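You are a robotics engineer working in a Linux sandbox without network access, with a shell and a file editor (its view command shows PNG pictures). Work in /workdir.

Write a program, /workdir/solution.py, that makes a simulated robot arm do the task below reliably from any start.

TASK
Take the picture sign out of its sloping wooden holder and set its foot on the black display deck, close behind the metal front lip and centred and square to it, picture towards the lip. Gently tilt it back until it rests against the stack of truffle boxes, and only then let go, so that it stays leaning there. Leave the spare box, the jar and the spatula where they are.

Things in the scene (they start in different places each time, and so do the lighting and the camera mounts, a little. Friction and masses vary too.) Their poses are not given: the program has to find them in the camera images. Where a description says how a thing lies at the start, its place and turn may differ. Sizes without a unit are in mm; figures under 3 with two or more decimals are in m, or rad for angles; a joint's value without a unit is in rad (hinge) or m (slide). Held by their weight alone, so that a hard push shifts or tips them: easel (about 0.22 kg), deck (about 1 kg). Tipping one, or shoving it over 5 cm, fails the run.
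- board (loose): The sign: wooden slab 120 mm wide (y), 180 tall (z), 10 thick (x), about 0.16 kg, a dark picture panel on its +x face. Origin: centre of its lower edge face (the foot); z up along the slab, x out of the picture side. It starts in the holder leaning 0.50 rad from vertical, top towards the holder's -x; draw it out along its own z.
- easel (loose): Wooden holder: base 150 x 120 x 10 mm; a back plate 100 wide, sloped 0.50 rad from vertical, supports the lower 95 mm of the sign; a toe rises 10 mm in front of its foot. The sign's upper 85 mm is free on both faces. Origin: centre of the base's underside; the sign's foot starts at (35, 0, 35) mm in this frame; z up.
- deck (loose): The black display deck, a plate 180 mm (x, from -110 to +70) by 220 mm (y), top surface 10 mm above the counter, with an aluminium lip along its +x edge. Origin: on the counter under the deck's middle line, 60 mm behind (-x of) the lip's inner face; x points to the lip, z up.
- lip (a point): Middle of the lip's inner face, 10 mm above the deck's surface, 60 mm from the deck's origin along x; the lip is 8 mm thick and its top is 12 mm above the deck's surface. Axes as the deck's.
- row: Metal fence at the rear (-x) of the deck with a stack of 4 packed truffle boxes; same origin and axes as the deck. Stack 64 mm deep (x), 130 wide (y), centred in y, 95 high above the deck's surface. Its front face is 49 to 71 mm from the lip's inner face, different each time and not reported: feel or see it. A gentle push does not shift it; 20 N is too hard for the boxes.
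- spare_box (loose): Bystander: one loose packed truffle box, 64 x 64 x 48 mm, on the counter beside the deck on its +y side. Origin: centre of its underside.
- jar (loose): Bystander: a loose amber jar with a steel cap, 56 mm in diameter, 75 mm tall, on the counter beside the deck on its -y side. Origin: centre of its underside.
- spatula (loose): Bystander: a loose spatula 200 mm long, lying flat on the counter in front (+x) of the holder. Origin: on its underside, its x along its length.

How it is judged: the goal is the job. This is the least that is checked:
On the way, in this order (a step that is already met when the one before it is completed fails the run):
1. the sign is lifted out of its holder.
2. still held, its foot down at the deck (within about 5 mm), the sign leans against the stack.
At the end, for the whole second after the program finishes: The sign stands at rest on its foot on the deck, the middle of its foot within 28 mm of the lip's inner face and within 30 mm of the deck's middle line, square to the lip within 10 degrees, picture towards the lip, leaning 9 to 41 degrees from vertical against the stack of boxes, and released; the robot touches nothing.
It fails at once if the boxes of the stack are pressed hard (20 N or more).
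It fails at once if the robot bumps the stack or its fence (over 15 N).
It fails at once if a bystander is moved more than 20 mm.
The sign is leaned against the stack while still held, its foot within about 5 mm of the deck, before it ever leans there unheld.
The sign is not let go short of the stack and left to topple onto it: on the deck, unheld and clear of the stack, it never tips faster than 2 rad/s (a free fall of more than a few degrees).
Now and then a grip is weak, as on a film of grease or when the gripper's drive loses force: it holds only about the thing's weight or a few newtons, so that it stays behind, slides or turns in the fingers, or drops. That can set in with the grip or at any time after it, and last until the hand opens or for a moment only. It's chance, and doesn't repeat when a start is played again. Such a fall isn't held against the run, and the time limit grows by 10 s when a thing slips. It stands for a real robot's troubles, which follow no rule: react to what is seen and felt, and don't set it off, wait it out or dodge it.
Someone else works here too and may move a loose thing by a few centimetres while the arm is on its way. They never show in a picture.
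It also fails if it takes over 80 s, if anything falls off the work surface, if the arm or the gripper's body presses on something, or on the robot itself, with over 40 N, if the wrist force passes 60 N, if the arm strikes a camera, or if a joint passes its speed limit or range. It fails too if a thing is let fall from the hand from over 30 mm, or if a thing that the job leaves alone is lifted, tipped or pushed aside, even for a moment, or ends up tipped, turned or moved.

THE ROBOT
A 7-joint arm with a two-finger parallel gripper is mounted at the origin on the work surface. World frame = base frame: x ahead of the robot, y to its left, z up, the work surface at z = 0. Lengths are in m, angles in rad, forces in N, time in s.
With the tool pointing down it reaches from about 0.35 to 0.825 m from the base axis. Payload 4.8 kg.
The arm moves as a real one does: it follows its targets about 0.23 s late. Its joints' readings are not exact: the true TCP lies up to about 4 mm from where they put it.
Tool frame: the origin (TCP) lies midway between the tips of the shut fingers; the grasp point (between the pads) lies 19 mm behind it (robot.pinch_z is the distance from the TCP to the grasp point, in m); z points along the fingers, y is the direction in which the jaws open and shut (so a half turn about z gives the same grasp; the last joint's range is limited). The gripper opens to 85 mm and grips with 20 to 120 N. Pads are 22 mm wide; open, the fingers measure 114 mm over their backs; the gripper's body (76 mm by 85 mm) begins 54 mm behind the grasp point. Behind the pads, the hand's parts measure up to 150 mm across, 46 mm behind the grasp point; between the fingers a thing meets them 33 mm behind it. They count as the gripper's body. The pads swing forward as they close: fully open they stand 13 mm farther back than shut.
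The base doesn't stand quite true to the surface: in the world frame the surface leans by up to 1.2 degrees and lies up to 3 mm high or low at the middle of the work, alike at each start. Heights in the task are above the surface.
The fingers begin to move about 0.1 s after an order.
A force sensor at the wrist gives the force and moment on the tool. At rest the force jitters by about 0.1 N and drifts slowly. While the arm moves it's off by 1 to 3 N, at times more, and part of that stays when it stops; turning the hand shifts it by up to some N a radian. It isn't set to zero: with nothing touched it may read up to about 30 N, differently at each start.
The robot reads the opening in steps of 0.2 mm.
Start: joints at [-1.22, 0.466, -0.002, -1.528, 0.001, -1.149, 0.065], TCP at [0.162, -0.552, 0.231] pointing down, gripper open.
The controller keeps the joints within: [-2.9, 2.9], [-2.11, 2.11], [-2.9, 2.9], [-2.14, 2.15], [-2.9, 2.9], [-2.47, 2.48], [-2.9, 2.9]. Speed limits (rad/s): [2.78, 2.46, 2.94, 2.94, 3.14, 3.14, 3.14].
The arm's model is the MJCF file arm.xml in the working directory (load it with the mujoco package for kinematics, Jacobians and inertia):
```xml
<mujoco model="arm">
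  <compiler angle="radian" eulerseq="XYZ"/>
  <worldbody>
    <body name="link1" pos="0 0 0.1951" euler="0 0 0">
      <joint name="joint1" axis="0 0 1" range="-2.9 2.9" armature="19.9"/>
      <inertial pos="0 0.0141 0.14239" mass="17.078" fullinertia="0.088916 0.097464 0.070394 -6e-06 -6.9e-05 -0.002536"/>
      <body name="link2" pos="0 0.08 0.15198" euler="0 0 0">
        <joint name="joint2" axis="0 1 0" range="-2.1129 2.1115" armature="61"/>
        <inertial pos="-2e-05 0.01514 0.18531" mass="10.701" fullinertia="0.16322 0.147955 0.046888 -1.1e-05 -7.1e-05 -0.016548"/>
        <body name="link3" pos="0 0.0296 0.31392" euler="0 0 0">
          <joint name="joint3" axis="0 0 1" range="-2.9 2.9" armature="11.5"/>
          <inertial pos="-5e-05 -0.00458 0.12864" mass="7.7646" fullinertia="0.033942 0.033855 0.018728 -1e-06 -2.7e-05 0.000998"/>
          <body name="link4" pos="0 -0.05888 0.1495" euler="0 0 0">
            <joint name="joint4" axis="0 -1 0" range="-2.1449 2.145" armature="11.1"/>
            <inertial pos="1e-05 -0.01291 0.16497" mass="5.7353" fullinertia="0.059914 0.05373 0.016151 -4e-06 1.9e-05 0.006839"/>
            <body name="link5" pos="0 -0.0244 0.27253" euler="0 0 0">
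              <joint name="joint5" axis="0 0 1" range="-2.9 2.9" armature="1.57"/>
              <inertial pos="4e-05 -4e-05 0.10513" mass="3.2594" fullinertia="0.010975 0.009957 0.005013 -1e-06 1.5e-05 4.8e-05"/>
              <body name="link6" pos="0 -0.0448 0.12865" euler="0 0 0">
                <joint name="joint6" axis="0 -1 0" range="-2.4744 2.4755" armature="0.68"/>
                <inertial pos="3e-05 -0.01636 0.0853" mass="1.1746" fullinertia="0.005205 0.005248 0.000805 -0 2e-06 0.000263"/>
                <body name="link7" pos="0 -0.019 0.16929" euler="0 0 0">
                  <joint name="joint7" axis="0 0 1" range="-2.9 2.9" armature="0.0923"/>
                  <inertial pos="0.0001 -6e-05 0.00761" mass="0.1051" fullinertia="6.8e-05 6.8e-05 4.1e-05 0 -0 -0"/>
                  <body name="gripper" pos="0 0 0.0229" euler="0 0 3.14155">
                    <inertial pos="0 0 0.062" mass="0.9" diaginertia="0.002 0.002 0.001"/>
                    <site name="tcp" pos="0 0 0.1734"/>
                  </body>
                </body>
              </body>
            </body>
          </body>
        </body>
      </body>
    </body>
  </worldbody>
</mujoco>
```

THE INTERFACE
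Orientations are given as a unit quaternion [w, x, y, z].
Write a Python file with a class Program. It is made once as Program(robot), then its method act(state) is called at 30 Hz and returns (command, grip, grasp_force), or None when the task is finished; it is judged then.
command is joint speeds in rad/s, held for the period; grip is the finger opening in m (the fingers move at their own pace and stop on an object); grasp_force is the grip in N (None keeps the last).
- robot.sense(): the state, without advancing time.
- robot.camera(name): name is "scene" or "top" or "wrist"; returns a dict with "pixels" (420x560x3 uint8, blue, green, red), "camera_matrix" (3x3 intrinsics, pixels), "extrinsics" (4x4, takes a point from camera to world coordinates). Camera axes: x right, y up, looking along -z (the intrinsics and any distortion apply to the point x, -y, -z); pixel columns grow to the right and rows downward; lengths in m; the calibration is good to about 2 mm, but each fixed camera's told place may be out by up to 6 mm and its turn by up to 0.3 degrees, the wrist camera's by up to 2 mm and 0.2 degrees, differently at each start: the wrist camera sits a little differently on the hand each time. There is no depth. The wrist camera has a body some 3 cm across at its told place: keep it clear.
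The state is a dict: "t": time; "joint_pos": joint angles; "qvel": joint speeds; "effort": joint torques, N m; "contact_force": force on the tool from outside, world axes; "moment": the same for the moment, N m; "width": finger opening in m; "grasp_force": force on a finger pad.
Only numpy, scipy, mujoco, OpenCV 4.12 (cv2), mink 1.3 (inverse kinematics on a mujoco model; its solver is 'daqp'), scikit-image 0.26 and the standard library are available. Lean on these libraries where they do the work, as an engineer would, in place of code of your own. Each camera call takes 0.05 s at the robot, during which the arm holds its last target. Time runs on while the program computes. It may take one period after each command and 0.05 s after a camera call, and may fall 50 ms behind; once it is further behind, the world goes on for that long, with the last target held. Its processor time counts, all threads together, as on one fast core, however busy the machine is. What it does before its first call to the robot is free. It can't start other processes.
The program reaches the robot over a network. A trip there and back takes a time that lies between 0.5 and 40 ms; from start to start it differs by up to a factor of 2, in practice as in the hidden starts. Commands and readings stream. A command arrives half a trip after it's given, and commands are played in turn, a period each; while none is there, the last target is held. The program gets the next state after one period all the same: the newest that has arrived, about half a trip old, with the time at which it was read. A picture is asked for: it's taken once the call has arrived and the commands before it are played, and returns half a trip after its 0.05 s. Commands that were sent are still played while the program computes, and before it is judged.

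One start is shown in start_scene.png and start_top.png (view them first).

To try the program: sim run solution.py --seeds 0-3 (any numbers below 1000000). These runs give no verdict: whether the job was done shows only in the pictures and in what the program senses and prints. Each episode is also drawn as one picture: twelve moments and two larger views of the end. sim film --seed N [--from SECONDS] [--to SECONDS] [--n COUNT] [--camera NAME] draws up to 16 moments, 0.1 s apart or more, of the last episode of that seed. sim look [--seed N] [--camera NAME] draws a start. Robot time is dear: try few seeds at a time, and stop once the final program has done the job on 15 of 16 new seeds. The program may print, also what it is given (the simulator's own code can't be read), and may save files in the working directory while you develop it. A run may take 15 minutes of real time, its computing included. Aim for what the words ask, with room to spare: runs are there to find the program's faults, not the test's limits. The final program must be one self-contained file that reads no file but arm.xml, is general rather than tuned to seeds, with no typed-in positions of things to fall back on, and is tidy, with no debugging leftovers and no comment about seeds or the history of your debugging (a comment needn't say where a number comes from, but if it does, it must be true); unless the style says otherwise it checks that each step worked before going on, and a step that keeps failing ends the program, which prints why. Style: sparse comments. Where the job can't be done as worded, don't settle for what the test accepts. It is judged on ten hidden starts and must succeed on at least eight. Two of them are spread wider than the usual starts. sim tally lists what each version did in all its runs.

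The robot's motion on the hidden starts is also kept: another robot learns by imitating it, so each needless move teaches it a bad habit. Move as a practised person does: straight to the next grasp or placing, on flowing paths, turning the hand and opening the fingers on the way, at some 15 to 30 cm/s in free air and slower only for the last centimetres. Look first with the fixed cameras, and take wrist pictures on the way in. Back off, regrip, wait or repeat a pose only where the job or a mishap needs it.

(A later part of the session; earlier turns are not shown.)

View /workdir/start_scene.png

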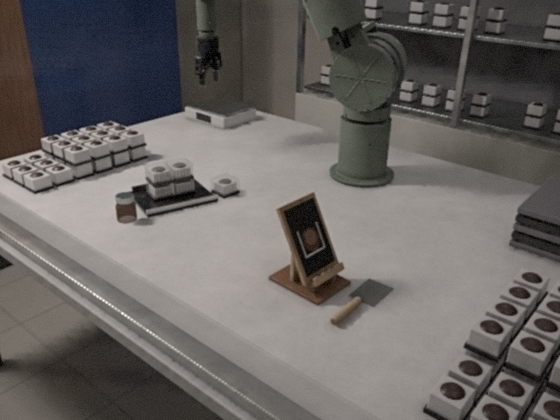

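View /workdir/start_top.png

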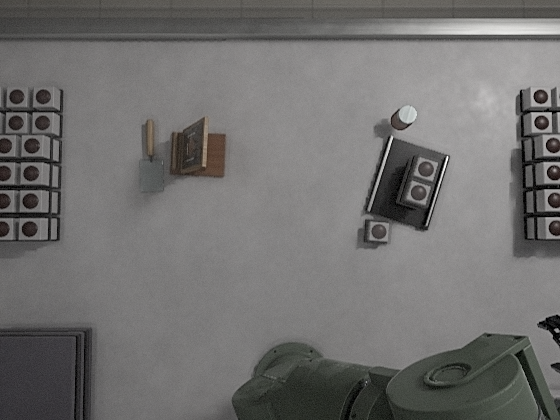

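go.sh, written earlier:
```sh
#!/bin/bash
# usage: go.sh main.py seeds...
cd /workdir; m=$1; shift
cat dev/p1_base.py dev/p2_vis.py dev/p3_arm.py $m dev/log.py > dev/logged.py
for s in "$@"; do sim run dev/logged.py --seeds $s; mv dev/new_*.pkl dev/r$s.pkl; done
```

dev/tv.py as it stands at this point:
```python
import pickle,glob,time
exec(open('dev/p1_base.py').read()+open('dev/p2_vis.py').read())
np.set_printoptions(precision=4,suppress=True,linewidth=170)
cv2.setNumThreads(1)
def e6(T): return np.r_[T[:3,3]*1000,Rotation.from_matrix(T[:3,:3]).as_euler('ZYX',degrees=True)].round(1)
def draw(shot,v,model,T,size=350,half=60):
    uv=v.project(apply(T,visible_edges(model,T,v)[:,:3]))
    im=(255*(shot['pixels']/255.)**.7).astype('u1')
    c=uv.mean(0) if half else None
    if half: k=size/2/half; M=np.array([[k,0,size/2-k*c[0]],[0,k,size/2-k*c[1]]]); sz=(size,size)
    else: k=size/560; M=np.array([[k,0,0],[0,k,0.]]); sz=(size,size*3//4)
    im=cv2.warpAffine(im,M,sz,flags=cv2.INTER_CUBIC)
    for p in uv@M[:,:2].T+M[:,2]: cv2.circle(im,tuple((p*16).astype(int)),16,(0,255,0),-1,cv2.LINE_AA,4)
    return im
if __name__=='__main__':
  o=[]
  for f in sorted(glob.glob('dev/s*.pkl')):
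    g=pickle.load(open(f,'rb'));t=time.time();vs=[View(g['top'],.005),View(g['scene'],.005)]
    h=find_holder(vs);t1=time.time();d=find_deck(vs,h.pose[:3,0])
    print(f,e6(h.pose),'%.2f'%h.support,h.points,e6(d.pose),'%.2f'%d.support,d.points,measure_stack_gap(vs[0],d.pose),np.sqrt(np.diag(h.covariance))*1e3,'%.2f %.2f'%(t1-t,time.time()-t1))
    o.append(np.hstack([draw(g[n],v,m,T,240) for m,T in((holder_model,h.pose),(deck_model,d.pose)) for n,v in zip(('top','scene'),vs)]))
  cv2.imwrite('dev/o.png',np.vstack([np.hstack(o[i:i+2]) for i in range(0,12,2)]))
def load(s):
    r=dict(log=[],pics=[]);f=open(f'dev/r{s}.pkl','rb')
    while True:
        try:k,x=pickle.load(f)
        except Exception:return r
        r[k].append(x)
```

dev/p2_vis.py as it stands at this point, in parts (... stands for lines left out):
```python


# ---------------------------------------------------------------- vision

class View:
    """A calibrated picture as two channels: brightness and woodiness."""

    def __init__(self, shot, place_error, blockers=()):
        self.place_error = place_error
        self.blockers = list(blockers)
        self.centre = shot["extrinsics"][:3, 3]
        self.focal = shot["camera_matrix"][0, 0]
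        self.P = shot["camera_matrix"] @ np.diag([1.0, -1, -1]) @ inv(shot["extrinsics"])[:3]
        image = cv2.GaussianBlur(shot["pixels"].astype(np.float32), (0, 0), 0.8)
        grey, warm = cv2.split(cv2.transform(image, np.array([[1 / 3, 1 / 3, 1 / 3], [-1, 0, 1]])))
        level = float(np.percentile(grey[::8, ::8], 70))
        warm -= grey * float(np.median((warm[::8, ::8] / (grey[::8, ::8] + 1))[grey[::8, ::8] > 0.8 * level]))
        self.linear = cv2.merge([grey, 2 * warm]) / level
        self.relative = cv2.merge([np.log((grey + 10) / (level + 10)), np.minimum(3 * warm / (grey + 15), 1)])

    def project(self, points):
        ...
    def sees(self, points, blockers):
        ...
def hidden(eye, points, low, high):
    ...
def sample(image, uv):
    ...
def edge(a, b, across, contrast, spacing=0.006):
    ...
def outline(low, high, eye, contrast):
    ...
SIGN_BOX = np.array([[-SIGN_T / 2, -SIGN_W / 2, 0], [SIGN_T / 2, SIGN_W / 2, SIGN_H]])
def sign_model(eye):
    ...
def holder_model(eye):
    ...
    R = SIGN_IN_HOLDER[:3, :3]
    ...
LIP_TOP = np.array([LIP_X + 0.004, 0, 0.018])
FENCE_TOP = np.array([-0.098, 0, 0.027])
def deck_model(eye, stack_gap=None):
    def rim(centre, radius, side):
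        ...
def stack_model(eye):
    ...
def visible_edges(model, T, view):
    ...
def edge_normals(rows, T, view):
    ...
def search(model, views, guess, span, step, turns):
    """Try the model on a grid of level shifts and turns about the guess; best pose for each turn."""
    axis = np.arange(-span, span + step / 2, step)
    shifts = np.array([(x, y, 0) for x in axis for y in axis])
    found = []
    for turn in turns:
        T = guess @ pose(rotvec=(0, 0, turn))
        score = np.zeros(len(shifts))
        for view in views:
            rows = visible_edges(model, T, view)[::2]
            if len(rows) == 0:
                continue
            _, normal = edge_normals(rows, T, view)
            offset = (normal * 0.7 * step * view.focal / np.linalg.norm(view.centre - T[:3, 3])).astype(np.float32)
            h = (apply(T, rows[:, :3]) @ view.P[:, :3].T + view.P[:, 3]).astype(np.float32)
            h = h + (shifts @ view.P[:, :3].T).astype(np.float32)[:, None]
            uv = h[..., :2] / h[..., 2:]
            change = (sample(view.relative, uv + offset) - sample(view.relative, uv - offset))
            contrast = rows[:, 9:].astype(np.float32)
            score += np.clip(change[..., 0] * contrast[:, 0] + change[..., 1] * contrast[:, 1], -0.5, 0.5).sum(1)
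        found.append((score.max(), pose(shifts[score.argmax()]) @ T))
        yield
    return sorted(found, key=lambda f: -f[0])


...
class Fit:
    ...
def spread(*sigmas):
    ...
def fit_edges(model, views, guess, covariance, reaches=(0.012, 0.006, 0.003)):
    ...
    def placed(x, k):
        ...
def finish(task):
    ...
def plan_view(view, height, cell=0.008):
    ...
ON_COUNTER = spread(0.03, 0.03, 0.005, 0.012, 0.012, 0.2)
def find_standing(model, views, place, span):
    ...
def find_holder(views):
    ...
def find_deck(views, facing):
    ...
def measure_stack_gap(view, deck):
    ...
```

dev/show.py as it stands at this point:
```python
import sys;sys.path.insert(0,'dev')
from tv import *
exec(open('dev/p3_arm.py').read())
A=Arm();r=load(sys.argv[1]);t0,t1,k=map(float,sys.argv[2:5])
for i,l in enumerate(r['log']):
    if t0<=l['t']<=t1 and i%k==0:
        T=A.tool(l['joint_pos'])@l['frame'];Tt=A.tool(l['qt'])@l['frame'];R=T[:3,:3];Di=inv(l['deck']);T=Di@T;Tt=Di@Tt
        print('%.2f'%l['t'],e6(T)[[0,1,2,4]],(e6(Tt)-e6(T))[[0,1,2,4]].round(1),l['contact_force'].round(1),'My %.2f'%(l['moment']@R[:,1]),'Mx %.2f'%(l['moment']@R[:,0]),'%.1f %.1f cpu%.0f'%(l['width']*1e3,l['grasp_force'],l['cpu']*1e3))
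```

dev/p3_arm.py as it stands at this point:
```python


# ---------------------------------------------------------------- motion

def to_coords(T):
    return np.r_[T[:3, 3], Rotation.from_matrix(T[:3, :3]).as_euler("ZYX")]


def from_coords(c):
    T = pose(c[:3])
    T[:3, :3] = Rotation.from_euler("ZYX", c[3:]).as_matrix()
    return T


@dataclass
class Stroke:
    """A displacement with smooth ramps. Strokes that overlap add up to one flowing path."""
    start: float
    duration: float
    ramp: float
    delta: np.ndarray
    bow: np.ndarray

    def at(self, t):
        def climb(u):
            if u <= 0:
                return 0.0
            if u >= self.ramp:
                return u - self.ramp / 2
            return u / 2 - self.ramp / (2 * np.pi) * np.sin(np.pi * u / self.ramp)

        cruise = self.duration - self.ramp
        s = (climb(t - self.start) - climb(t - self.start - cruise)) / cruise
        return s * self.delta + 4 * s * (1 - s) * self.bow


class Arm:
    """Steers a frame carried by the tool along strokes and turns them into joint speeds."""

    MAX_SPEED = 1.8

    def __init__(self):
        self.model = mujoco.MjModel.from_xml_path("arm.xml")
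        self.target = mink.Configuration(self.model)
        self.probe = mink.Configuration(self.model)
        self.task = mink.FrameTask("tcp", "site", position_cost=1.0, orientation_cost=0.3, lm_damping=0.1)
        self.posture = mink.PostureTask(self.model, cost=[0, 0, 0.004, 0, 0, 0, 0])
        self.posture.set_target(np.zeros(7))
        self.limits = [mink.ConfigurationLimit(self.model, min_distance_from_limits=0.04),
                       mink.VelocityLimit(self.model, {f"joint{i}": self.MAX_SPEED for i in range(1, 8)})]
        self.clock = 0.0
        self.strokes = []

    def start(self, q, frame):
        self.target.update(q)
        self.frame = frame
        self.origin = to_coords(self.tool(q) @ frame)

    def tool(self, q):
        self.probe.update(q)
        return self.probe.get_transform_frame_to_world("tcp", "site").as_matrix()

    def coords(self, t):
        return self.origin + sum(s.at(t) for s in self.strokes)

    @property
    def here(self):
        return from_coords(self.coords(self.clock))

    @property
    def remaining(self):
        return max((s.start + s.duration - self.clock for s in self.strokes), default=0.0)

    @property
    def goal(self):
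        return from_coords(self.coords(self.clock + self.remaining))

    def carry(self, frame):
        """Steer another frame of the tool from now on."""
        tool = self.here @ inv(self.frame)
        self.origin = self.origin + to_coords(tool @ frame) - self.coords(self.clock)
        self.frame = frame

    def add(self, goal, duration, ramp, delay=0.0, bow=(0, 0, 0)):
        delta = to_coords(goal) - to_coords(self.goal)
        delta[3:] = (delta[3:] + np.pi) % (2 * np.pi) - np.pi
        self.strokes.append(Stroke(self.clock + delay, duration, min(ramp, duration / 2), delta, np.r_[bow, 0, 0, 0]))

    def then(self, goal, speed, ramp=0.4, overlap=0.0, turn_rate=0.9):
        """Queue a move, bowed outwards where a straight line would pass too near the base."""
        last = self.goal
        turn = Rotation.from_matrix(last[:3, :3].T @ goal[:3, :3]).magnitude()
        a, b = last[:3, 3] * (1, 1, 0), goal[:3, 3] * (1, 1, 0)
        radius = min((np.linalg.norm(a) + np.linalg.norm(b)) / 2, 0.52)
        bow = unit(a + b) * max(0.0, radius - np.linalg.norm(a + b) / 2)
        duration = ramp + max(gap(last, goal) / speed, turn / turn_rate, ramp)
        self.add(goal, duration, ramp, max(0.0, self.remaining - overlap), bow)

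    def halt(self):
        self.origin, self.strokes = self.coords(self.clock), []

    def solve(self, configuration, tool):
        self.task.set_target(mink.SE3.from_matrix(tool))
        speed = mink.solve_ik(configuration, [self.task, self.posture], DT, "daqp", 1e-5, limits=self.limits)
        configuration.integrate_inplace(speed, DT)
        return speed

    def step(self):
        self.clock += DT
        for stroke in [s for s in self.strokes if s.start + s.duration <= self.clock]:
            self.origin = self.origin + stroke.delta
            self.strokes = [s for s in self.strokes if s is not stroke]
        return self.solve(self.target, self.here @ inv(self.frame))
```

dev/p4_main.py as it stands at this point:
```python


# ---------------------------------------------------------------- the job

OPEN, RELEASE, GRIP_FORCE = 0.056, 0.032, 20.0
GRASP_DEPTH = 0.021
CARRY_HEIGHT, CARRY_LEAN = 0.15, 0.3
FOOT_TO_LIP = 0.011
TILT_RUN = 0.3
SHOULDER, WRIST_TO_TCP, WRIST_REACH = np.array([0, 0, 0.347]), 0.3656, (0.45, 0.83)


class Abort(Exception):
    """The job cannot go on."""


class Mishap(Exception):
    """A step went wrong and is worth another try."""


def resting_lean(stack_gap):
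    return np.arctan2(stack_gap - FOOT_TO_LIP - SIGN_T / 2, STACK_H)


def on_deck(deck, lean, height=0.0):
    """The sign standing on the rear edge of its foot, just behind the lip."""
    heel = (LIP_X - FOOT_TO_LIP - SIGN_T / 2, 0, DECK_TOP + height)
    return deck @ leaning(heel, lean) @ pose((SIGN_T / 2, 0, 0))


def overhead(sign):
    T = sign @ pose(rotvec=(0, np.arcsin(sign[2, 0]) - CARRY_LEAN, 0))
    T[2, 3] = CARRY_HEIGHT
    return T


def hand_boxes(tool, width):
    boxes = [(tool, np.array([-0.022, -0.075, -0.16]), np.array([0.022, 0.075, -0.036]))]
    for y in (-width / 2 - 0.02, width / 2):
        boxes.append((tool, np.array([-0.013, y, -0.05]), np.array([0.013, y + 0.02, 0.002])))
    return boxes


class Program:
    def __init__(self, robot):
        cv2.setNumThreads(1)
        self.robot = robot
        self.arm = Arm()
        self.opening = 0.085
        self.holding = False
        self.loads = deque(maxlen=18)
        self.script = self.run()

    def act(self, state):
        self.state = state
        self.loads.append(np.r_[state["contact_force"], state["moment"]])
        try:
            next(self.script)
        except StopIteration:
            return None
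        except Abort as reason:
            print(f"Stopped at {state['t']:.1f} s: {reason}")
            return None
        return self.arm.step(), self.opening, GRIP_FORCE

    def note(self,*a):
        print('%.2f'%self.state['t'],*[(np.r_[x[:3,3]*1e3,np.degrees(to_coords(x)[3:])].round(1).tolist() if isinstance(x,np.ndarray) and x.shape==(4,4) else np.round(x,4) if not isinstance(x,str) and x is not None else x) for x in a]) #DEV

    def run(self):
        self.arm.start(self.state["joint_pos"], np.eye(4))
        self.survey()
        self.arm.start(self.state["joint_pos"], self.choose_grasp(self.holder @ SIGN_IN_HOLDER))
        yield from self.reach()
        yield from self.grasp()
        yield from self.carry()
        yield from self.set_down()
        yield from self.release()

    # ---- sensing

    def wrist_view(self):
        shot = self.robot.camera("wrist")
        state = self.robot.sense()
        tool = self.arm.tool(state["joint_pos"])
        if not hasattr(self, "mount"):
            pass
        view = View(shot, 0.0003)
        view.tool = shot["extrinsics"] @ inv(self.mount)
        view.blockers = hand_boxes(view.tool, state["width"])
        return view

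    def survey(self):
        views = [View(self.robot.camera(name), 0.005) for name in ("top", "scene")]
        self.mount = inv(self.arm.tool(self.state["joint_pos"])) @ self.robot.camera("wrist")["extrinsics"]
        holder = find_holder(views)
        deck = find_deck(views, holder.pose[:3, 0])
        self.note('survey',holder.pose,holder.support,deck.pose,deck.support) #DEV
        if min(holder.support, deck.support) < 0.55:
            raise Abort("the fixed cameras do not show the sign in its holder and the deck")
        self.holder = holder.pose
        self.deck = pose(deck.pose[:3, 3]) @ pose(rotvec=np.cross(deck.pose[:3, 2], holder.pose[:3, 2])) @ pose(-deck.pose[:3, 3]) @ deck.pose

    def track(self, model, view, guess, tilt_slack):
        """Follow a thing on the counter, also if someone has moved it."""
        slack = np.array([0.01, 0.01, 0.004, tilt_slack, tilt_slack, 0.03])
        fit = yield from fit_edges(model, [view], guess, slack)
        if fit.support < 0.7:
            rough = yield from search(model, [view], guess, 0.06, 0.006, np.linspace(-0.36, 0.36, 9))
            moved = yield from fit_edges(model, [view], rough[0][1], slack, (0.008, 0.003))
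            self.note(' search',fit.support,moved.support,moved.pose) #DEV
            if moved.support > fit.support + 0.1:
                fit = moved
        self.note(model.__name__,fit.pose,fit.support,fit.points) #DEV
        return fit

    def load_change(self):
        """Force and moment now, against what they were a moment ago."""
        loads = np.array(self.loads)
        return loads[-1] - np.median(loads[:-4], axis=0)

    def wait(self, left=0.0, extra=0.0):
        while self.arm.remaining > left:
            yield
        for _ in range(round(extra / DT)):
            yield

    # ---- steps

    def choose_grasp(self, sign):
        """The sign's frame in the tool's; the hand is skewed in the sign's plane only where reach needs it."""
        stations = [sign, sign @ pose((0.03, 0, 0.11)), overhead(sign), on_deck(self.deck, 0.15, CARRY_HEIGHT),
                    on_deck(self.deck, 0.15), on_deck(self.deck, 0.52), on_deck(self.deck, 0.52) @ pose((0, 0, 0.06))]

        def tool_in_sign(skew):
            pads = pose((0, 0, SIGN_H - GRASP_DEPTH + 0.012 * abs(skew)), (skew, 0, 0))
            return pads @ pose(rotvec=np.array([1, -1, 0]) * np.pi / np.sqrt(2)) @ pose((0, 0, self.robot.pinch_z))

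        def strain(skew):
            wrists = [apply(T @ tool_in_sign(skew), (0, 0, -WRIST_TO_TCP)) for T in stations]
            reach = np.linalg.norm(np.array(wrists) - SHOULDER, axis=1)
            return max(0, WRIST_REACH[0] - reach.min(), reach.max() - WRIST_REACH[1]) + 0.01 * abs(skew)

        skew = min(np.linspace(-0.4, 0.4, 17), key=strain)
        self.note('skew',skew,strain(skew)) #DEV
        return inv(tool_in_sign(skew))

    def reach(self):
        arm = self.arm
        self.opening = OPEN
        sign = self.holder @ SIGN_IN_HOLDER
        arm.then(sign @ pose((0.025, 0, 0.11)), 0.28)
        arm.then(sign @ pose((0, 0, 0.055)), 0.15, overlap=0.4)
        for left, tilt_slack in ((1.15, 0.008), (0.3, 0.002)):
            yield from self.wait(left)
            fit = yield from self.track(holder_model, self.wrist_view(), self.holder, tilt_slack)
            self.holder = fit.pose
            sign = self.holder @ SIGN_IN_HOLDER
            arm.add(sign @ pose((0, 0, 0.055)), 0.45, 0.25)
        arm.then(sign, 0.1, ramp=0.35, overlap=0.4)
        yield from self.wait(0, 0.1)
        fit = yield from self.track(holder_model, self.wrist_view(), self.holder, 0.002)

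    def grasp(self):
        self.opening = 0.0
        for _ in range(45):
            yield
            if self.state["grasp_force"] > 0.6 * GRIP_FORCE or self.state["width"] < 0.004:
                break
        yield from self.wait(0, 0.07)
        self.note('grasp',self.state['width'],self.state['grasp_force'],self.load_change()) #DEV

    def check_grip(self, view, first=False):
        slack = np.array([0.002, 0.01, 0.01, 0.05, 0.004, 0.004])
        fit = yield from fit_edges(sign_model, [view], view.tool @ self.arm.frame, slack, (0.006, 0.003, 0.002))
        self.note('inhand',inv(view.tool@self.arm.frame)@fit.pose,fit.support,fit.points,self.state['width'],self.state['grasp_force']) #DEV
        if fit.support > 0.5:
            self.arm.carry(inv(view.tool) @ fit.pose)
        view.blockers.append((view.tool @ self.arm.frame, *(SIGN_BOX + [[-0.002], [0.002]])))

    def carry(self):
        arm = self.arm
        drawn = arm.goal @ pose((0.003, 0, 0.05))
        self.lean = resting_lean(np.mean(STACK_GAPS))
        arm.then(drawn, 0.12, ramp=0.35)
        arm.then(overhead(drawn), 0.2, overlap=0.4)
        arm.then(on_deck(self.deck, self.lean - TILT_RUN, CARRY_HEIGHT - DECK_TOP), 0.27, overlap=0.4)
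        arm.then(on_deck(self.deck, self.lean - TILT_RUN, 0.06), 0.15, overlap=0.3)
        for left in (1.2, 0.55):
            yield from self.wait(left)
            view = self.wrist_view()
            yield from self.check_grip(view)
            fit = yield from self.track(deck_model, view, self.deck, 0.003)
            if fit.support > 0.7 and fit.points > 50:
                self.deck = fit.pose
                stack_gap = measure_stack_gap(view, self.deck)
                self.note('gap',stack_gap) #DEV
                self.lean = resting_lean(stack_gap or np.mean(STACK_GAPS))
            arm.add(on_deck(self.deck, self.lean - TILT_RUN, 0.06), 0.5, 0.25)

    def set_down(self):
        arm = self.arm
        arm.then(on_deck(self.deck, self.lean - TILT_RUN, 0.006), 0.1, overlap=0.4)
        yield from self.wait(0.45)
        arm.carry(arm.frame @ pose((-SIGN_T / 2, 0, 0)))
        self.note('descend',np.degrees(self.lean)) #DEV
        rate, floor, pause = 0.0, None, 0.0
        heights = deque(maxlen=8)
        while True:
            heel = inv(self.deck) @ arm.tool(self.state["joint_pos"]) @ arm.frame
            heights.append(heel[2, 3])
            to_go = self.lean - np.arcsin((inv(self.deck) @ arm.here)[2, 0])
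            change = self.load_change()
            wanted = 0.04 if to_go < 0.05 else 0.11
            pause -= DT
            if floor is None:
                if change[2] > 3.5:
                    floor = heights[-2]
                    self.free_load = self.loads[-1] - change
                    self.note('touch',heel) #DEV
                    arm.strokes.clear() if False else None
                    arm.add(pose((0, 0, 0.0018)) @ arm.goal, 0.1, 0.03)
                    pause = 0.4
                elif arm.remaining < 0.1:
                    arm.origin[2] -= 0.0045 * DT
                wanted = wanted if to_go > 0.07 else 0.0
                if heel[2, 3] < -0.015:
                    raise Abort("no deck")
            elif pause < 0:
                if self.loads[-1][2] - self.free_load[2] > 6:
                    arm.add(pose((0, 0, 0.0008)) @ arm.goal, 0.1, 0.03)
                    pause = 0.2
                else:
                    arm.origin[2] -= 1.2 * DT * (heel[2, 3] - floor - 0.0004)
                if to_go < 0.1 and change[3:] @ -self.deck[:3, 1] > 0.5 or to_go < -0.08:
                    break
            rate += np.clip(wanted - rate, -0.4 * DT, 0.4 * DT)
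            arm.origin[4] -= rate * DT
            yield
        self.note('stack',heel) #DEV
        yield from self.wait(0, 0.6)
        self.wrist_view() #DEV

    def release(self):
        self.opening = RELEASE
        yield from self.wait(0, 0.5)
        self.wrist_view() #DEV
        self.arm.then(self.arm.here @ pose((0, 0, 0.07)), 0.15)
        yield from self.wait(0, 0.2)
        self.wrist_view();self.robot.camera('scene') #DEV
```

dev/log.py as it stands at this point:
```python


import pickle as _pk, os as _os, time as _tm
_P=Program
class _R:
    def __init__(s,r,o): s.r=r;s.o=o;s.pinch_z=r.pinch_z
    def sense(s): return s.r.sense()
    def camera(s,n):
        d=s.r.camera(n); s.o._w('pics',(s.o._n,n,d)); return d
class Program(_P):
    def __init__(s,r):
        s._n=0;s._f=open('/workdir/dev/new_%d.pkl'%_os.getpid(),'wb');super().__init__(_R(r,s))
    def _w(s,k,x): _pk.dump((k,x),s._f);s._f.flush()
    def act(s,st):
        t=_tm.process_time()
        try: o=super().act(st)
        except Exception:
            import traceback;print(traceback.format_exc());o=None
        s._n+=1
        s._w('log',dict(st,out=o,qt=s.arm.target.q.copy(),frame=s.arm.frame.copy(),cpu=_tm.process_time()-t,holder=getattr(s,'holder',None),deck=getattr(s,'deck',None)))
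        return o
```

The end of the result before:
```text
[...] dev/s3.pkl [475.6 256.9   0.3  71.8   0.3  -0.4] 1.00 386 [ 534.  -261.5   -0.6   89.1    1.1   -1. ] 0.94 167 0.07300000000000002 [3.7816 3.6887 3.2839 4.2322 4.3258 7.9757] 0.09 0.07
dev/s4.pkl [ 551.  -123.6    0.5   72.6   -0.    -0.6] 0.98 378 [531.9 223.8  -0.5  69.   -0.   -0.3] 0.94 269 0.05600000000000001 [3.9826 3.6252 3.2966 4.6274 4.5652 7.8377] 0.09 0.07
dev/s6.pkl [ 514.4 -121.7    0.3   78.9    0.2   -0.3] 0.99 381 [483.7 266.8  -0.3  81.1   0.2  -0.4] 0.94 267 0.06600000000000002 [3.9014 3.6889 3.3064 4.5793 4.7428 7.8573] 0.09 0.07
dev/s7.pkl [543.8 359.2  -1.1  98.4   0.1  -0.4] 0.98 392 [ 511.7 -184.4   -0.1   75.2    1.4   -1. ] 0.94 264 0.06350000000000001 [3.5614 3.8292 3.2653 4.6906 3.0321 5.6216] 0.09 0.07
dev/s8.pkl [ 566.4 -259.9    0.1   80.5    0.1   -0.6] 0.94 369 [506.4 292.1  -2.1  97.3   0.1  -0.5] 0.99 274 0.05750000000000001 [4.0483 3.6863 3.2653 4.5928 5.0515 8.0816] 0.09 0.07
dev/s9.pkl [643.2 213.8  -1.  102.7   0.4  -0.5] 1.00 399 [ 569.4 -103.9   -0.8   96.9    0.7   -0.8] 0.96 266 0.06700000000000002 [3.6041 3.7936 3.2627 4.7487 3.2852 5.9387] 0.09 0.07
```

```bash
cd /workdir; python - <<'E'
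p='dev/p2_vis.py';s=open(p).read()
s=s.replace("        T = guess @ pose(rotvec=(0, 0, turn))\n","        T = guess @ pose(rotvec=turn * guess[2, :3])\n")
s=s.replace("def __init__(self, shot, place_error, blockers=()):\n        self.place_error = place_error\n        self.blockers = list(blockers)","def __init__(self, shot, place_error, blockers=()):\n        self.place_error = place_error\n        self.blockers = list(blockers)")
open(p,'w').write(s)
p='dev/p3_arm.py';s=open(p).read()
s=s.replace('''    def halt(self):''','''    def nudge(self, rise=0.0, lean=0.0):
        self.origin = self.origin + (0, 0, rise, 0, -lean, 0)

    def halt(self):''')
a=s.index("    def solve(");b=s.index("    def step")
s=s[:a]+s[b:]
s=s.replace("        return self.solve(self.target, self.here @ inv(self.frame))\n",'''        self.task.set_target(mink.SE3.from_matrix(self.here @ inv(self.frame)))
        speed = mink.solve_ik(self.target, [self.task, self.posture], DT, "daqp", 1e-5, limits=self.limits)
        self.target.integrate_inplace(speed, DT)
        return speed
''')
s=s.replace('''    def start(self, q, frame):
        self.target.update(q)
        self.frame = frame
        self.origin = to_coords(self.tool(q) @ frame)
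''','''    def start(self, q):
        self.target.update(q)
        self.frame = pose(rotvec=(np.pi, 0, 0))
        self.origin = to_coords(self.tool(q) @ self.frame)
''')
s=s.replace('''turn_rate=0.9):
        """Queue a move, bowed outwards where a straight line would pass too near the base."""''','''turn_rate=0.9):
        """Queue a move, bowed outwards if it would pass near the base; returns the clock at its end."""''')
s=s.replace("overlap), bow)\n","overlap), bow)\n        return self.clock + self.remaining\n")
open(p,'w').write(s)
E
cat > dev/p4_main.py <<'E'


# ---------------------------------------------------------------- the job

OPEN, NARROW, GRIP_FORCE = 0.056, 0.032, 20.0
GRASP_DEPTH = 0.021
CARRY_HEIGHT, CARRY_LEAN = 0.15, 0.3
FOOT_TO_LIP = 0.011
HEEL_X = LIP_X - FOOT_TO_LIP - SIGN_T / 2
HEEL = pose((-SIGN_T / 2, 0, 0))
TILT_RUN = 0.28
SHOULDER, WRIST_TO_TCP, WRIST_REACH = np.array([0, 0, 0.347]), 0.3656, (0.45, 0.83)
SENSOR_TO_TCP = 0.1734
TRIES = 5


class Abort(Exception):
    """The job cannot go on."""


class Mishap(Exception):
    """A step went wrong and is worth another try."""


def lean_of(T):
    return np.arcsin(T[2, 0])


def on_deck(deck, lean, height=0.0):
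    """The sign on its heel, the rear edge of its foot, just behind the lip."""
    return deck @ leaning((HEEL_X, 0, DECK_TOP + height), lean) @ inv(HEEL)


def overhead(sign):
    T = sign @ pose(rotvec=(0, max(0.0, lean_of(sign) - CARRY_LEAN), 0))
    T[2, 3] = max(T[2, 3], CARRY_HEIGHT)
    return T


def hand_boxes(tool, width):
    boxes = [(tool, np.array([-0.022, -0.075, -0.16]), np.array([0.022, 0.075, -0.036]))]
    for y in (-width / 2 - 0.02, width / 2):
        boxes.append((tool, np.array([-0.013, y, -0.05]), np.array([0.013, y + 0.02, 0.002])))
    return boxes


class Program:
    def __init__(self, robot):
        cv2.setNumThreads(1)
        self.robot = robot
        self.arm = Arm()
        self.opening = OPEN
        self.holding = False
        self.in_free_air = False
        self.loose_sign = None
        self.loads = deque(maxlen=18)
        self.script = self.run()

    def act(self, state):
        self.state = state
        self.loads.append(np.r_[state["contact_force"], state["moment"]])
        try:
            if self.holding and state["width"] < SIGN_T / 2:
                self.holding = False
                self.script.throw(Mishap("the sign slipped out of the fingers"))
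            elif self.in_free_air and np.linalg.norm(self.load_change()[:3]) > 10:
                self.script.throw(Mishap("the hand met something"))
            else:
                next(self.script)
        except StopIteration:
            return None
        except Abort as reason:
            print(f"Stopped at {state['t']:.1f} s: {reason}")
            return None
        return self.arm.step(), self.opening, GRIP_FORCE

    def note(self,*a): #DEV
        print('%.2f'%self.state['t'],*[(np.r_[x[:3,3]*1e3,np.degrees(to_coords(x)[3:])].round(1).tolist() if isinstance(x,np.ndarray) and x.shape==(4,4) else np.round(x,4).tolist() if not isinstance(x,str) and x is not None else x) for x in a]) #DEV
 #DEV
    def run(self):
        self.arm.start(self.state["joint_pos"])
        self.survey()
        for attempt in range(TRIES):
            try:
                if attempt:
                    yield from self.recover()
                if not self.holding:
                    yield from self.reach()
                    yield from self.grasp()
                yield from self.carry()
                yield from self.set_down()
                yield from self.tilt()
                yield from self.release()
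                print(f"Done at {self.state['t']:.1f} s: the sign leans against the stack.")
                return
            except Mishap as mishap:
                print(f"At {self.state['t']:.1f} s {mishap}.")
                self.in_free_air = False
                self.arm.halt()
        raise Abort(f"{TRIES} tries have failed")

    # ---- sensing

    def fixed_view(self, name):
        return View(self.robot.camera(name), 0.005)

    def wrist_view(self):
        shot = self.robot.camera("wrist")
        q, speeds = self.state["joint_pos"], self.state["qvel"]
        smear = gap(self.arm.tool(q), self.arm.tool(q + 0.012 * speeds))
        tool = shot["extrinsics"] @ inv(self.mount)
        return View(shot, 0.001 + smear, hand_boxes(tool, self.state["width"])), tool

    def load_change(self):
        """Force and moment now, against what they were a moment ago."""
        loads = np.array(self.loads)
        return loads[-1] - np.median(loads[:max(1, len(loads) - 4)], axis=0)

    def heel(self):
        return self.arm.tool(self.state["joint_pos"]) @ self.arm.frame

    def survey(self):
        views = [self.fixed_view("top"), self.fixed_view("scene")]
        self.mount = inv(self.arm.tool(self.state["joint_pos"])) @ self.robot.camera("wrist")["extrinsics"]
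        holder = find_holder(views)
        deck = find_deck(views, holder.pose[:3, 0])
        if min(holder.support, deck.support) < 0.55:
            raise Abort("the fixed cameras do not show both the sign in its holder and the deck")
        # The tall sign shows the counter's slope better than the flat deck does.
        deck.pose = deck.pose @ pose(rotvec=np.cross((0, 0, 1), deck.pose[:3, :3].T @ holder.pose[:3, 2]))
        holder.covariance = deck.covariance = spread(0.006, 0.006, 0.005, 0.004, 0.004, 0.015)
        self.holder, self.deck = holder, deck
        self.stack_gap = np.clip(measure_stack_gap(views[0], deck.pose) or np.mean(STACK_GAPS), *STACK_GAPS)
        self.note('survey',holder.pose,holder.support,deck.pose,deck.support,self.stack_gap) #DEV

    def track(self, model, view, known, close):
        """Update a thing's pose. If it is not where it was, search round it, first halting if the hand is close."""
        fit = yield from fit_edges(model, [view], known.pose, known.covariance)
        self.note('  track',fit.pose,fit.support,fit.points) #DEV
        if fit.support > 0.72:
            return fit
        if close:
            self.arm.halt()
        rough = yield from search(model, [view], known.pose, 0.066, 0.006, np.linspace(-0.4, 0.4, 11))
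        loose = known.covariance + spread(0.01, 0.01, 0, 0, 0, 0.05)
        moved = yield from fit_edges(model, [view], rough[0][1], loose, (0.008, 0.004, 0.003))
        self.note('  SEARCH',moved.pose,moved.support,moved.points) #DEV
        if moved.support > max(0.6, fit.support + 0.1):
            return moved
        return fit if fit.support > 0.5 else Fit(known.pose, 0.0, 0, known.covariance)

    def check_grip(self, view, tool):
        """See how the sign sits in the fingers, and steer it by that."""
        expected = tool @ self.arm.frame
        view.place_error, place_error = 1e-5, view.place_error
        slack = spread(0.002, 0.01, 0.01, 0.05, 0.004, 0.004)
        fit = yield from fit_edges(sign_model, [view], expected, slack, (0.006, 0.003, 0.002))
        self.note('  inhand',inv(expected)@fit.pose,fit.support,fit.points,self.state['width'],self.state['grasp_force']) #DEV
        if fit.support < 0.5:
            pads = pose((0, 0, SIGN_H - GRASP_DEPTH))
            for slide, turn in itertools.product((0.008, 0.025), (0, -0.15, 0.15, -0.35, 0.35)):
                guess = expected @ pads @ pose(rotvec=(turn, 0, 0)) @ pose((0, 0, -slide)) @ inv(pads)
                other = finish(fit_edges(sign_model, [view], guess, slack, (0.012, 0.005, 0.002)))
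                fit = max(fit, other, key=lambda f: f.support)
                yield
            self.note('  SLIP?',inv(expected)@fit.pose,fit.support,fit.points) #DEV
        if fit.support > 0.5:
            change = to_coords(inv(expected) @ fit.pose)
            if abs(change[2]) < 0.006:
                change[2] *= 0.3
            self.arm.carry(self.arm.frame @ from_coords(change))
        view.place_error = place_error

    def find_loose_sign(self, views, seats):
        """The sign's best fit near the given places, or None."""
        fits = []
        for seat in seats:
            rough = finish(search(sign_model, views[:1], seat, 0.04, 0.005, (-0.2, -0.1, 0, 0.1, 0.2)))
            slack = spread(0.015, 0.015, 0.008, 0.03, 0.1, 0.1)
            fits += [finish(fit_edges(sign_model, views, T, slack)) for T in (seat, rough[0][1])]
        best = max(fits, key=lambda f: f.support)
        self.note('  loose',best.pose,best.support,best.points) #DEV
        return best.pose if best.support > 0.6 else None

    # ---- steps

    def wait(self, until):
        while self.arm.clock < until:
            yield

    def resting_lean(self, heel=(HEEL_X, 0, DECK_TOP)):
        return np.arctan2(heel[0] - LIP_X + self.stack_gap, DECK_TOP + STACK_H - heel[2])

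    def landing(self, height):
        return on_deck(self.deck.pose, self.resting_lean() - TILT_RUN, height)

    def choose_grasp(self, sign):
        """The sign's frame in the tool's. The hand is skewed in the sign's plane only where reach needs it."""
        placed = on_deck(self.deck.pose, self.resting_lean())
        stations = [sign, sign @ pose((0.025, 0, 0.1)), overhead(sign), self.landing(CARRY_HEIGHT),
                    self.landing(0), placed, placed @ pose((0, 0, 0.06))]

        def tool_in_sign(skew):
            pads = pose((0, 0, SIGN_H - GRASP_DEPTH + 0.012 * abs(skew)), (skew, 0, 0))
            return pads @ pose(rotvec=np.array([1, -1, 0]) * np.pi / np.sqrt(2)) @ pose((0, 0, self.robot.pinch_z))

        def strain(skew):
            wrist = apply(tool_in_sign(skew), (0, 0, -WRIST_TO_TCP))
            reach = np.linalg.norm([apply(T, wrist) - SHOULDER for T in stations], axis=1)
            return max(0, WRIST_REACH[0] - reach.min(), reach.max() - WRIST_REACH[1]) + 0.01 * abs(skew)

        skew = min(np.linspace(-0.4, 0.4, 17), key=strain)
        self.note('skew',skew,strain(skew)) #DEV
        return inv(tool_in_sign(skew))

    def reach(self):
        arm = self.arm
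        in_holder = self.loose_sign is None
        sign = self.holder.pose @ SIGN_IN_HOLDER if in_holder else self.loose_sign
        self.opening = OPEN if in_holder else NARROW + SIGN_T
        arm.carry(self.choose_grasp(sign))
        self.in_free_air = True
        above = arm.then(sign @ pose((0.02, 0, 0.11)), 0.28)
        arm.then(sign @ pose((0, 0, 0.04)), 0.15, overlap=0.4)
        arrival = arm.then(sign, 0.09, overlap=0.4)
        looks = ((above - 0.65, False), (above, True), (arrival - 0.15, True)) if in_holder else ()
        for when, close in looks:
            yield from self.wait(when)
            view, _ = self.wrist_view()
            self.holder = yield from self.track(holder_model, view, self.holder, close)
            sign = self.holder.pose @ SIGN_IN_HOLDER
            if when < arrival - 0.2:
                if close and (gap(sign, arm.goal) > 0.015 or not self.holder.support):
                    raise Mishap("the holder was not where it had been")
                arm.add(sign, 0.5, 0.25)
            elif gap(sign, arm.goal) > 0.008:
                raise Mishap("the sign was not between the fingers")
        yield from self.wait(arrival + 0.1)
        self.in_free_air = False

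    def grasp(self):
        arm = self.arm
        self.opening = 0.0
        deadline = arm.clock + 1.5
        while self.state["grasp_force"] < GRIP_FORCE / 2 and self.state["width"] > SIGN_T + 0.001:
            if arm.clock > deadline:
                break
            yield
        yield from self.wait(arm.clock + 0.09)
        self.note('grasp',self.state['width'],self.state['grasp_force'],self.load_change()[:3]) #DEV
        if abs(self.state["width"] - SIGN_T) > 0.004:
            raise Mishap("the fingers did not close on the sign")
        self.holding = True
        arm.then(arm.goal @ pose((0.004, 0, 0.07)), 0.14)

    def carry(self):
        arm = self.arm
        up = arm.then(overhead(arm.goal), 0.2, overlap=0.4)
        above = arm.then(self.landing(CARRY_HEIGHT - DECK_TOP), 0.27, overlap=0.4)
        arm.then(self.landing(0.045), 0.15, overlap=0.3)
        arrival = arm.then(self.landing(0.007), 0.08, overlap=0.4)
        yield from self.wait(up)
        self.in_free_air = True
        model = deck_model
        for when, close in ((above - 0.4, False), (above, True), (above + 0.55, True)):
            yield from self.wait(when)
            view, tool = self.wrist_view()
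            view.blockers.append((tool @ arm.frame, *(SIGN_BOX + [[-0.003], [0.003]])))
            before = self.deck.pose
            self.deck = yield from self.track(model, view, self.deck, close)
            if self.deck.support:
                self.stack_gap = measure_stack_gap(view, self.deck.pose) or self.stack_gap
                self.note('  gap',self.stack_gap) #DEV
                model = partial(deck_model, stack_gap=self.stack_gap)
            if close and (not arm.strokes or gap(before, self.deck.pose) > 0.015):
                raise Mishap("the deck was not where it had been")
            view.blockers.pop()
            yield from self.check_grip(view, tool)
            arm.add(self.landing(0.007), 0.4, 0.2)
        yield from self.wait(arrival - 0.45)

    def turn_heel(self, rate):
        self.tilt_rate += np.clip(rate - self.tilt_rate, -0.4 * DT, 0.4 * DT)
        self.arm.nudge(lean=self.tilt_rate * DT)

    def tilt_left(self):
        heel = inv(self.deck.pose) @ self.arm.here
        return self.resting_lean(np.minimum(heel[:3, 3], (1, 1, DECK_TOP))) - lean_of(heel)

    def set_down(self):
        """Lower the heel until it touches. The tilt begins already: joints that start or reverse stick for a
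        moment, which would ram a foot that is on the deck."""
        arm = self.arm
        arm.carry(arm.frame @ HEEL)
        self.tilt_rate = 0.0
        while True:
            self.turn_heel(np.clip(0.8 * (self.tilt_left() - 0.06), -0.05, 0.11))
            height = (inv(self.deck.pose) @ self.heel())[2, 3] - DECK_TOP
            if height < 0.011:
                self.in_free_air = False
            if height < -0.022:
                raise Mishap("the foot did not find the deck")
            if arm.remaining < 0.15:
                arm.nudge(rise=-0.005 * DT)
            push = self.load_change()[2]
            if push > 3.5 and not self.in_free_air:
                self.floor, self.free_force = self.heel()[2, 3], self.loads[-1][2] - push
                self.note('touch',inv(self.deck.pose)@self.heel()) #DEV
                arm.halt()
                arm.add(pose((0, 0, 0.0004 + self.floor - arm.here[2, 3])) @ arm.here, 0.07, 0.03)
                return
            yield

    def tilt(self):
        """Tilt back about the heel, keeping it lightly down, until the stack pushes back."""
        arm = self.arm
        settled = arm.clock + 0.35
        while True:
            left = self.tilt_left()
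            self.turn_heel(np.clip(0.8 * left, 0.03, 0.11))
            heel, change = self.heel(), self.load_change()
            if arm.clock > settled:
                if self.loads[-1][2] - self.free_force > 6:
                    arm.nudge(rise=0.0006)
                    settled = arm.clock + 0.15
                else:
                    arm.nudge(rise=1.2 * DT * (self.floor + 0.0004 - heel[2, 3]))
            # Forces on the foot have no moment about the heel; the stack's push has.
            sensor = apply(heel @ inv(arm.frame), (0, 0, -SENSOR_TO_TCP))
            about_heel = (change[3:] + np.cross(sensor - heel[:3, 3], change[:3])) @ heel[:3, 1]
            push, twist = about_heel / STACK_H, -change[3:] @ heel[:3, 1]
            if left < 0.14 and (push > 1.5 and twist > 0.35 or push > 5):
                break
            if left < -0.1:
                raise Mishap("the sign did not meet the stack")
            yield
        self.note('stack',inv(self.deck.pose)@heel,np.degrees(left),push,twist,heel[2,3]-self.floor) #DEV
        arm.nudge(lean=-0.12 * self.tilt_rate)
        yield from self.wait(arm.clock + 0.25)

    def release(self):
        arm = self.arm
        self.holding = False
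        self.opening = NARROW
        placed = arm.here @ inv(HEEL)
        deadline = arm.clock + 1.5
        while self.state["width"] < NARROW - 0.012:
            if arm.clock > deadline:
                raise Abort("the fingers do not open")
            yield
        yield from self.wait(arm.then(arm.here @ pose((0, 0, 0.065)), 0.15) + 0.2)
        sign = self.find_loose_sign([self.fixed_view("scene")], [placed])
        if sign is None or gap(sign, placed) > 0.03:
            raise Mishap("the sign did not stay leaning")

    def recover(self):
        arm = self.arm
        if self.holding:
            arm.carry(self.sign_frame)
            return
        raise Abort("todo")
E
python - <<'E'
p='/workdir/dev/p4_main.py';s=open(p).read()
a=s.index("    def recover")
s=s[:a]+'''    def recover(self):
        """Get clear and, if the hand is empty, find the sign again."""
        arm = self.arm
        if self.holding:
            arm.then(overhead(arm.here @ pose(rotvec=(0, min(0.1, max(0.0, lean_of(arm.here))), 0))), 0.15)
            return
        self.opening = max(self.opening, NARROW)
        yield from self.wait(arm.clock + 0.25)
        tool = arm.here @ inv(arm.frame)
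        yield from self.wait(arm.then(pose(-tool[:3, 2] * max(0.0, 0.245 - tool[2, 3])) @ arm.here, 0.15) + 0.2)
        views = [self.fixed_view("scene"), self.fixed_view("top")]
        holder = find_standing(holder_model, views, self.holder.pose[:3, 3], 0.06)
        self.note('refind',holder.pose,holder.support) #DEV
        self.loose_sign = None
        if holder.support < 0.7:
            seats = [self.holder.pose @ SIGN_IN_HOLDER] + [on_deck(self.deck.pose, lean) for lean in (0.3, 0.5)]
            self.loose_sign = self.find_loose_sign([views[0], self.wrist_view()[0]], seats)
            if self.loose_sign is None:
                raise Abort("the sign is no longer standing; lying down, it is too wide for the fingers")
'''
open(p,'w').write(s)
E
sed -i "s/deck=getattr(s,'deck',None)/deck=s.deck.pose/; s/holder=getattr(s,'holder',None)/holder=s.holder.pose/" dev/log.py
dev/go.sh dev/p4_main.py 0 2 11 12
```

```text
seed 0: ran (24.15 s, 0.11 s of it while the program computed)
  peaks (forces smoothed over 0.04 s; joint_speed as a share of its limit): {'wrist_N': 8.07, 'joint_speed': 0.36}
  printed:
    0.00 survey [702.7, -62.1, 3.2, 94.9, 0.3, -0.4] 0.9899 [592.4, 308.8, 4.5, 66.3, 0.1, -0.5] 0.9266 0.049
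    0.00 skew 0.0 0.0
    2.77   track [701.6, -59.8, 2.8, 95.4, 0.3, -0.5] 0.875 91
    3.49   track [700.9, -60.5, 3.2, 95.3, 0.3, -0.4] 0.6806 98
    3.96   SEARCH [700.4, -61.0, 3.2, 95.2, 0.3, -0.4] 0.6853 98
    At 4.0 s the holder was not where it had been.
    5.26 refind [703.1, -61.5, 4.5, 95.0, 0.3, -0.5] 0.9747
    5.26 skew 0.0 0.0
    5.67   track [699.8, -61.0, 2.5, 95.3, 0.4, -0.4] 0.7109 91
    6.14   SEARCH [699.7, -61.1, 2.6, 95.4, 0.4, -0.4] 0.7188 92
    6.40   track [699.8, -61.1, 2.5, 95.3, 0.4, -0.5] 0.7121 94
    6.87   SEARCH [699.7, -61.1, 2.5, 95.3, 0.4, -0.5] 0.7197 95
    At 6.9 s the holder was not where it had been.
    8.17 refind [703.1, -61.6, 4.2, 95.0, 0.3, -0.5] 0.9722
    8.17 skew 0.0 0.0
    8.58   track [699.7, -61.1, 2.3, 95.3, 0.4, -0.5] 0.6953 89
    9.05   SEARCH [699.6, -61.2, 2.2, 95.4, 0.5, -0.5] 0.7109 91
    9.30   track [699.7, -61.1, 2.3, 95.3, 0.4, -0.5] 0.7132 97
    9.77   SEARCH [699.9, -61.1, 2.3, 95.3, 0.4, -0.5] 0.7132 97
    At 9.8 s the holder was not where it had been.
    11.07 refind [703.0, -61.6, 4.0, 95.0, 0.3, -0.5] 0.9722
    11.07 skew 0.0 0.0
    11.48   track [699.7, -61.1, 2.2, 95.3, 0.4, -0.5] 0.7 91
    11.95   SEARCH [699.8, -61.2, 2.2, 95.4, 0.5, -0.4] 0.6947 91
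    12.20   track [699.7, -61.2, 2.2, 95.3, 0.5, -0.5] 0.7353 100
    13.02   track [699.8, -61.2, 2.3, 95.3, 0.4, -0.5] 0.7901 64
    13.68 grasp 0.0096 25.445 [0.2417, -0.8351, 3.566]
    16.30   track [592.1, 307.8, 4.7, 66.5, 0.1, -0.5] 0.973 72
    16.30   gap 0.06
    16.40   inhand [0.4, 0.4, 0.6, -0.0, 0.0, 0.0] 0.7196 77 0.0096 24.6958
    16.75   track [588.7, 308.8, 3.4, 66.4, 0.1, -0.6] 0.7891 101
    16.75   gap 0.0545
    16.85   inhand [0.4, -0.6, -0.2, -0.0, -0.1, -0.1] 0.7757 83 0.0096 24.7165
    17.37   track [588.1, 309.9, 6.1, 66.4, 0.0, -0.7] 0.8889 96
    17.37   gap 0.054
    17.47   inhand [-0.1, 0.2, 0.3, -0.0, 0.0, 0.1] 0.6822 73 0.0096 24.6988
    20.97 touch [45.4, -0.3, 3.8, -0.1, -16.7, -0.1]
    21.30 stack [45.2, -0.2, 3.8, -0.1, -16.9, -0.0] 3.2311 1.878 0.3868 -0.0001
    22.80   loose [593.2, 346.9, 8.1, 64.1, -20.0, 1.2] 0.9798 194
    Done at 22.8 s: the sign leans against the stack.
seed 0 drawn, picture: /workdir/pics/film_20_0.png
1 run
seed 2: ran (16.29 s, 0.13 s of it while the program computed)
  peaks (forces smoothed over 0.04 s; joint_speed as a share of its limit): {'wrist_N': 1.19, 'joint_speed': 0.12}
  printed:
    0.00 survey [550.0, -147.0, -1.9, 67.8, 0.1, -0.4] 1.0 [489.2, 207.9, -1.2, 69.5, 0.1, -0.4] 0.9404 0.0565
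    0.00 skew 0.0 0.0
    2.20   track [548.0, -144.7, -1.0, 68.0, 0.1, -0.4] 1.0 138
    2.92   track [546.3, -145.7, -0.9, 67.9, 0.2, -0.4] 0.6912 94
    3.38   SEARCH [544.8, -146.4, -0.7, 67.8, 0.2, -0.4] 0.6985 95
    At 3.4 s the holder was not where it had been.
    4.68 refind [550.2, -147.0, -2.5, 68.0, 0.1, -0.4] 0.9974
    4.68 skew 0.0 0.0
    5.10   track [544.9, -146.8, -0.8, 67.9, 0.2, -0.4] 0.6875 88
    5.57   SEARCH [544.6, -147.1, -0.6, 67.8, 0.3, -0.4] 0.6875 88
    5.83   track [544.9, -147.0, -0.6, 67.9, 0.3, -0.3] 0.7121 94
    6.29   SEARCH [544.9, -147.3, -0.6, 67.8, 0.3, -0.3] 0.7197 95
    At 6.3 s the holder was not where it had been.
    7.59 refind [550.1, -147.0, -2.3, 68.0, 0.1, -0.4] 1.0
    7.59 skew 0.0 0.0
    8.01   track [544.7, -147.0, -0.9, 67.9, 0.3, -0.3] 0.6794 89
    8.47   SEARCH [544.6, -147.2, -0.9, 67.6, 0.3, -0.3] 0.6718 88
    8.72   track [544.8, -147.1, -0.8, 67.9, 0.3, -0.3] 0.709 95
    9.19   SEARCH [545.1, -147.3, -0.9, 67.5, 0.3, -0.3] 0.7068 94
    At 9.2 s the holder was not where it had been.
    10.49 refind [550.1, -147.0, -2.5, 68.0, 0.1, -0.4] 1.0
    10.49 skew 0.0 0.0
    10.91   track [544.7, -147.0, -1.1, 67.9, 0.3, -0.3] 0.6947 91
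    11.38   SEARCH [544.4, -147.0, -1.2, 67.9, 0.4, -0.3] 0.7023 92
    11.62   track [544.7, -147.1, -1.1, 67.9, 0.4, -0.3] 0.7164 96
    12.09   SEARCH [544.9, -147.2, -1.0, 67.6, 0.4, -0.3] 0.7143 95
    At 12.1 s the holder was not where it had been.
    13.39 refind [550.2, -147.0, -2.6, 68.0, 0.1, -0.4] 1.0
    13.39 skew 0.0 0.0
    13.81   track [544.6, -147.0, -1.2, 67.8, 0.4, -0.3] 0.7023 92
    14.28   SEARCH [544.4, -147.0, -1.3, 67.7, 0.4, -0.3] 0.7023 92
    14.53   track [544.6, -147.0, -1.1, 67.8, 0.4, -0.3] 0.709 95
    14.99   SEARCH [544.7, -147.1, -1.1, 67.9, 0.4, -0.3] 0.697 92
    At 15.0 s the holder was not where it had been.
    Stopped at 15.0 s: 5 tries have failed
seed 2 drawn, picture: /workdir/pics/film_21_2.png
1 run
seed 11: ran (16.22 s, 0.12 s of it while the program computed)
  peaks (forces smoothed over 0.04 s; joint_speed as a share of its limit): {'wrist_N': 1.41, 'joint_speed': 0.17}
  printed:
    0.00 survey [423.5, -107.4, -0.0, 71.1, -0.1, -0.5] 1.0 [383.3, 311.0, -0.6, 67.1, -0.2, -0.5] 0.8979 0.053
    0.00 skew 0.25 0.0025
    2.12   track [425.3, -99.2, 0.3, 71.4, -0.1, -0.6] 0.9091 100
    2.84   track [424.9, -98.8, -1.1, 71.3, 0.1, -0.5] 0.628 103
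    3.31   SEARCH [424.4, -98.6, -1.2, 71.3, 0.1, -0.5] 0.628 103
    At 3.3 s the holder was not where it had been.
    4.61 refind [423.3, -107.7, -0.6, 71.1, -0.0, -0.5] 0.9948
    4.61 skew 0.25 0.0025
    5.03   track [424.1, -101.2, -1.6, 71.2, 0.2, -0.5] 0.5276 86
    5.50   SEARCH [423.9, -101.7, -1.7, 71.1, 0.2, -0.5] 0.5455 90
    5.75   track [424.1, -101.5, -1.8, 71.2, 0.2, -0.4] 0.5312 85
    6.22   SEARCH [424.4, -102.3, -1.9, 70.8, 0.2, -0.4] 0.5438 87
    At 6.2 s the holder was not where it had been.
    7.52 refind [423.4, -107.7, -1.1, 71.2, -0.1, -0.5] 0.9948
    7.52 skew 0.25 0.0025
    7.93   track [423.9, -101.6, -2.2, 71.1, 0.3, -0.4] 0.5455 90
    8.40   SEARCH [423.8, -101.7, -2.2, 71.1, 0.3, -0.4] 0.5455 90
    8.65   track [424.0, -101.7, -2.3, 71.1, 0.3, -0.3] 0.5528 89
    9.12   SEARCH [424.4, -102.3, -2.3, 70.7, 0.3, -0.3] 0.5466 88
    At 9.1 s the holder was not where it had been.
    10.42 refind [423.3, -107.7, -1.2, 71.1, -0.1, -0.5] 0.9974
    10.42 skew 0.25 0.0025
    10.83   track [423.9, -101.6, -2.6, 71.1, 0.3, -0.3] 0.5697 94
    11.30   SEARCH [423.8, -101.6, -2.6, 71.1, 0.3, -0.3] 0.5697 94
    11.55   track [423.9, -101.7, -2.7, 71.1, 0.3, -0.2] 0.5342 86
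    12.02   SEARCH [424.3, -102.1, -2.7, 70.8, 0.3, -0.2] 0.559 90
    At 12.0 s the holder was not where it had been.
    13.32 refind [423.4, -107.7, -1.3, 71.1, -0.1, -0.5] 0.9974
    13.32 skew 0.25 0.0025
    13.73   track [423.8, -101.6, -3.0, 71.1, 0.4, -0.2] 0.5732 94
    14.20   SEARCH [423.7, -101.6, -3.0, 71.0, 0.4, -0.2] 0.5636 93
    14.46   track [423.8, -101.7, -3.1, 71.1, 0.4, -0.1] 0.5432 88
    14.93   SEARCH [424.2, -102.1, -3.1, 70.8, 0.4, -0.1] 0.5652 91
    At 14.9 s the holder was not where it had been.
    Stopped at 14.9 s: 5 tries have failed
seed 11 drawn, picture: /workdir/pics/film_22_11.png
1 run
seed 12: ran (21.06 s, 0.18 s of it while the program computed)
  peaks (forces smoothed over 0.04 s; joint_speed as a share of its limit): {'wrist_N': 15.16, 'joint_speed': 0.2}
  printed:
    0.00 survey [541.1, 356.0, -3.4, 69.7, -0.6, -0.6] 0.974 [452.0, -174.8, -1.8, 73.0, -0.6, -0.6] 0.9246 0.0545
    0.00 skew 0.0 0.0
    3.69   track [540.3, 356.7, 0.8, 70.4, -0.6, -0.5] 0.8841 61
    4.41   track [539.8, 357.0, -0.5, 70.3, -0.3, -0.3] 0.6377 88
    4.88   SEARCH [539.6, 356.9, -0.4, 70.4, -0.3, -0.3] 0.6304 87
    At 4.9 s the holder was not where it had been.
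    6.17 refind [545.1, 354.1, -3.7, 69.8, -0.0, -0.4] 0.6868
    6.17   loose [550.0, 383.5, 26.6, 70.6, -25.7, 1.2] 0.8125 234
    6.17 skew 0.0 0.0
    8.65 grasp 0.0106 21.5004 [-0.696, 2.2059, 5.8438]
    11.54   track [450.7, -174.5, 0.7, 73.1, -0.5, -0.6] 1.0 92
    11.54   gap 0.054
    11.64   inhand [1.1, 0.4, 1.6, 0.1, -0.3, -2.0] 0.6857 72 0.0098 19.6344
    11.99   track [450.2, -173.6, 2.9, 73.1, -0.7, -0.9] 0.8865 125
    11.99   gap 0.054
    12.09   inhand [0.4, -0.4, 1.7, 0.0, -0.2, -0.3] 0.6667 70 0.0098 19.6386
    12.61   track [450.2, -173.1, 4.8, 73.1, -0.8, -1.1] 0.8832 121
    12.61   gap 0.0545
    12.71   inhand [0.2, -1.1, -0.1, 0.0, -0.1, -0.4] 0.6667 70 0.0098 19.6571
    16.44 touch [43.9, -0.1, 2.0, -0.2, -16.8, 0.0]
    18.21 stack [43.5, -0.4, 2.6, -0.3, -19.7, -0.0] 0.2803 2.4624 0.3901 0.0006
    19.71   loose [454.8, -138.3, 2.7, 69.9, -21.0, 0.7] 0.8232 163
    Done at 19.7 s: the sign leans against the stack.
seed 12 drawn, picture: /workdir/pics/film_23_12.png
1 run
```

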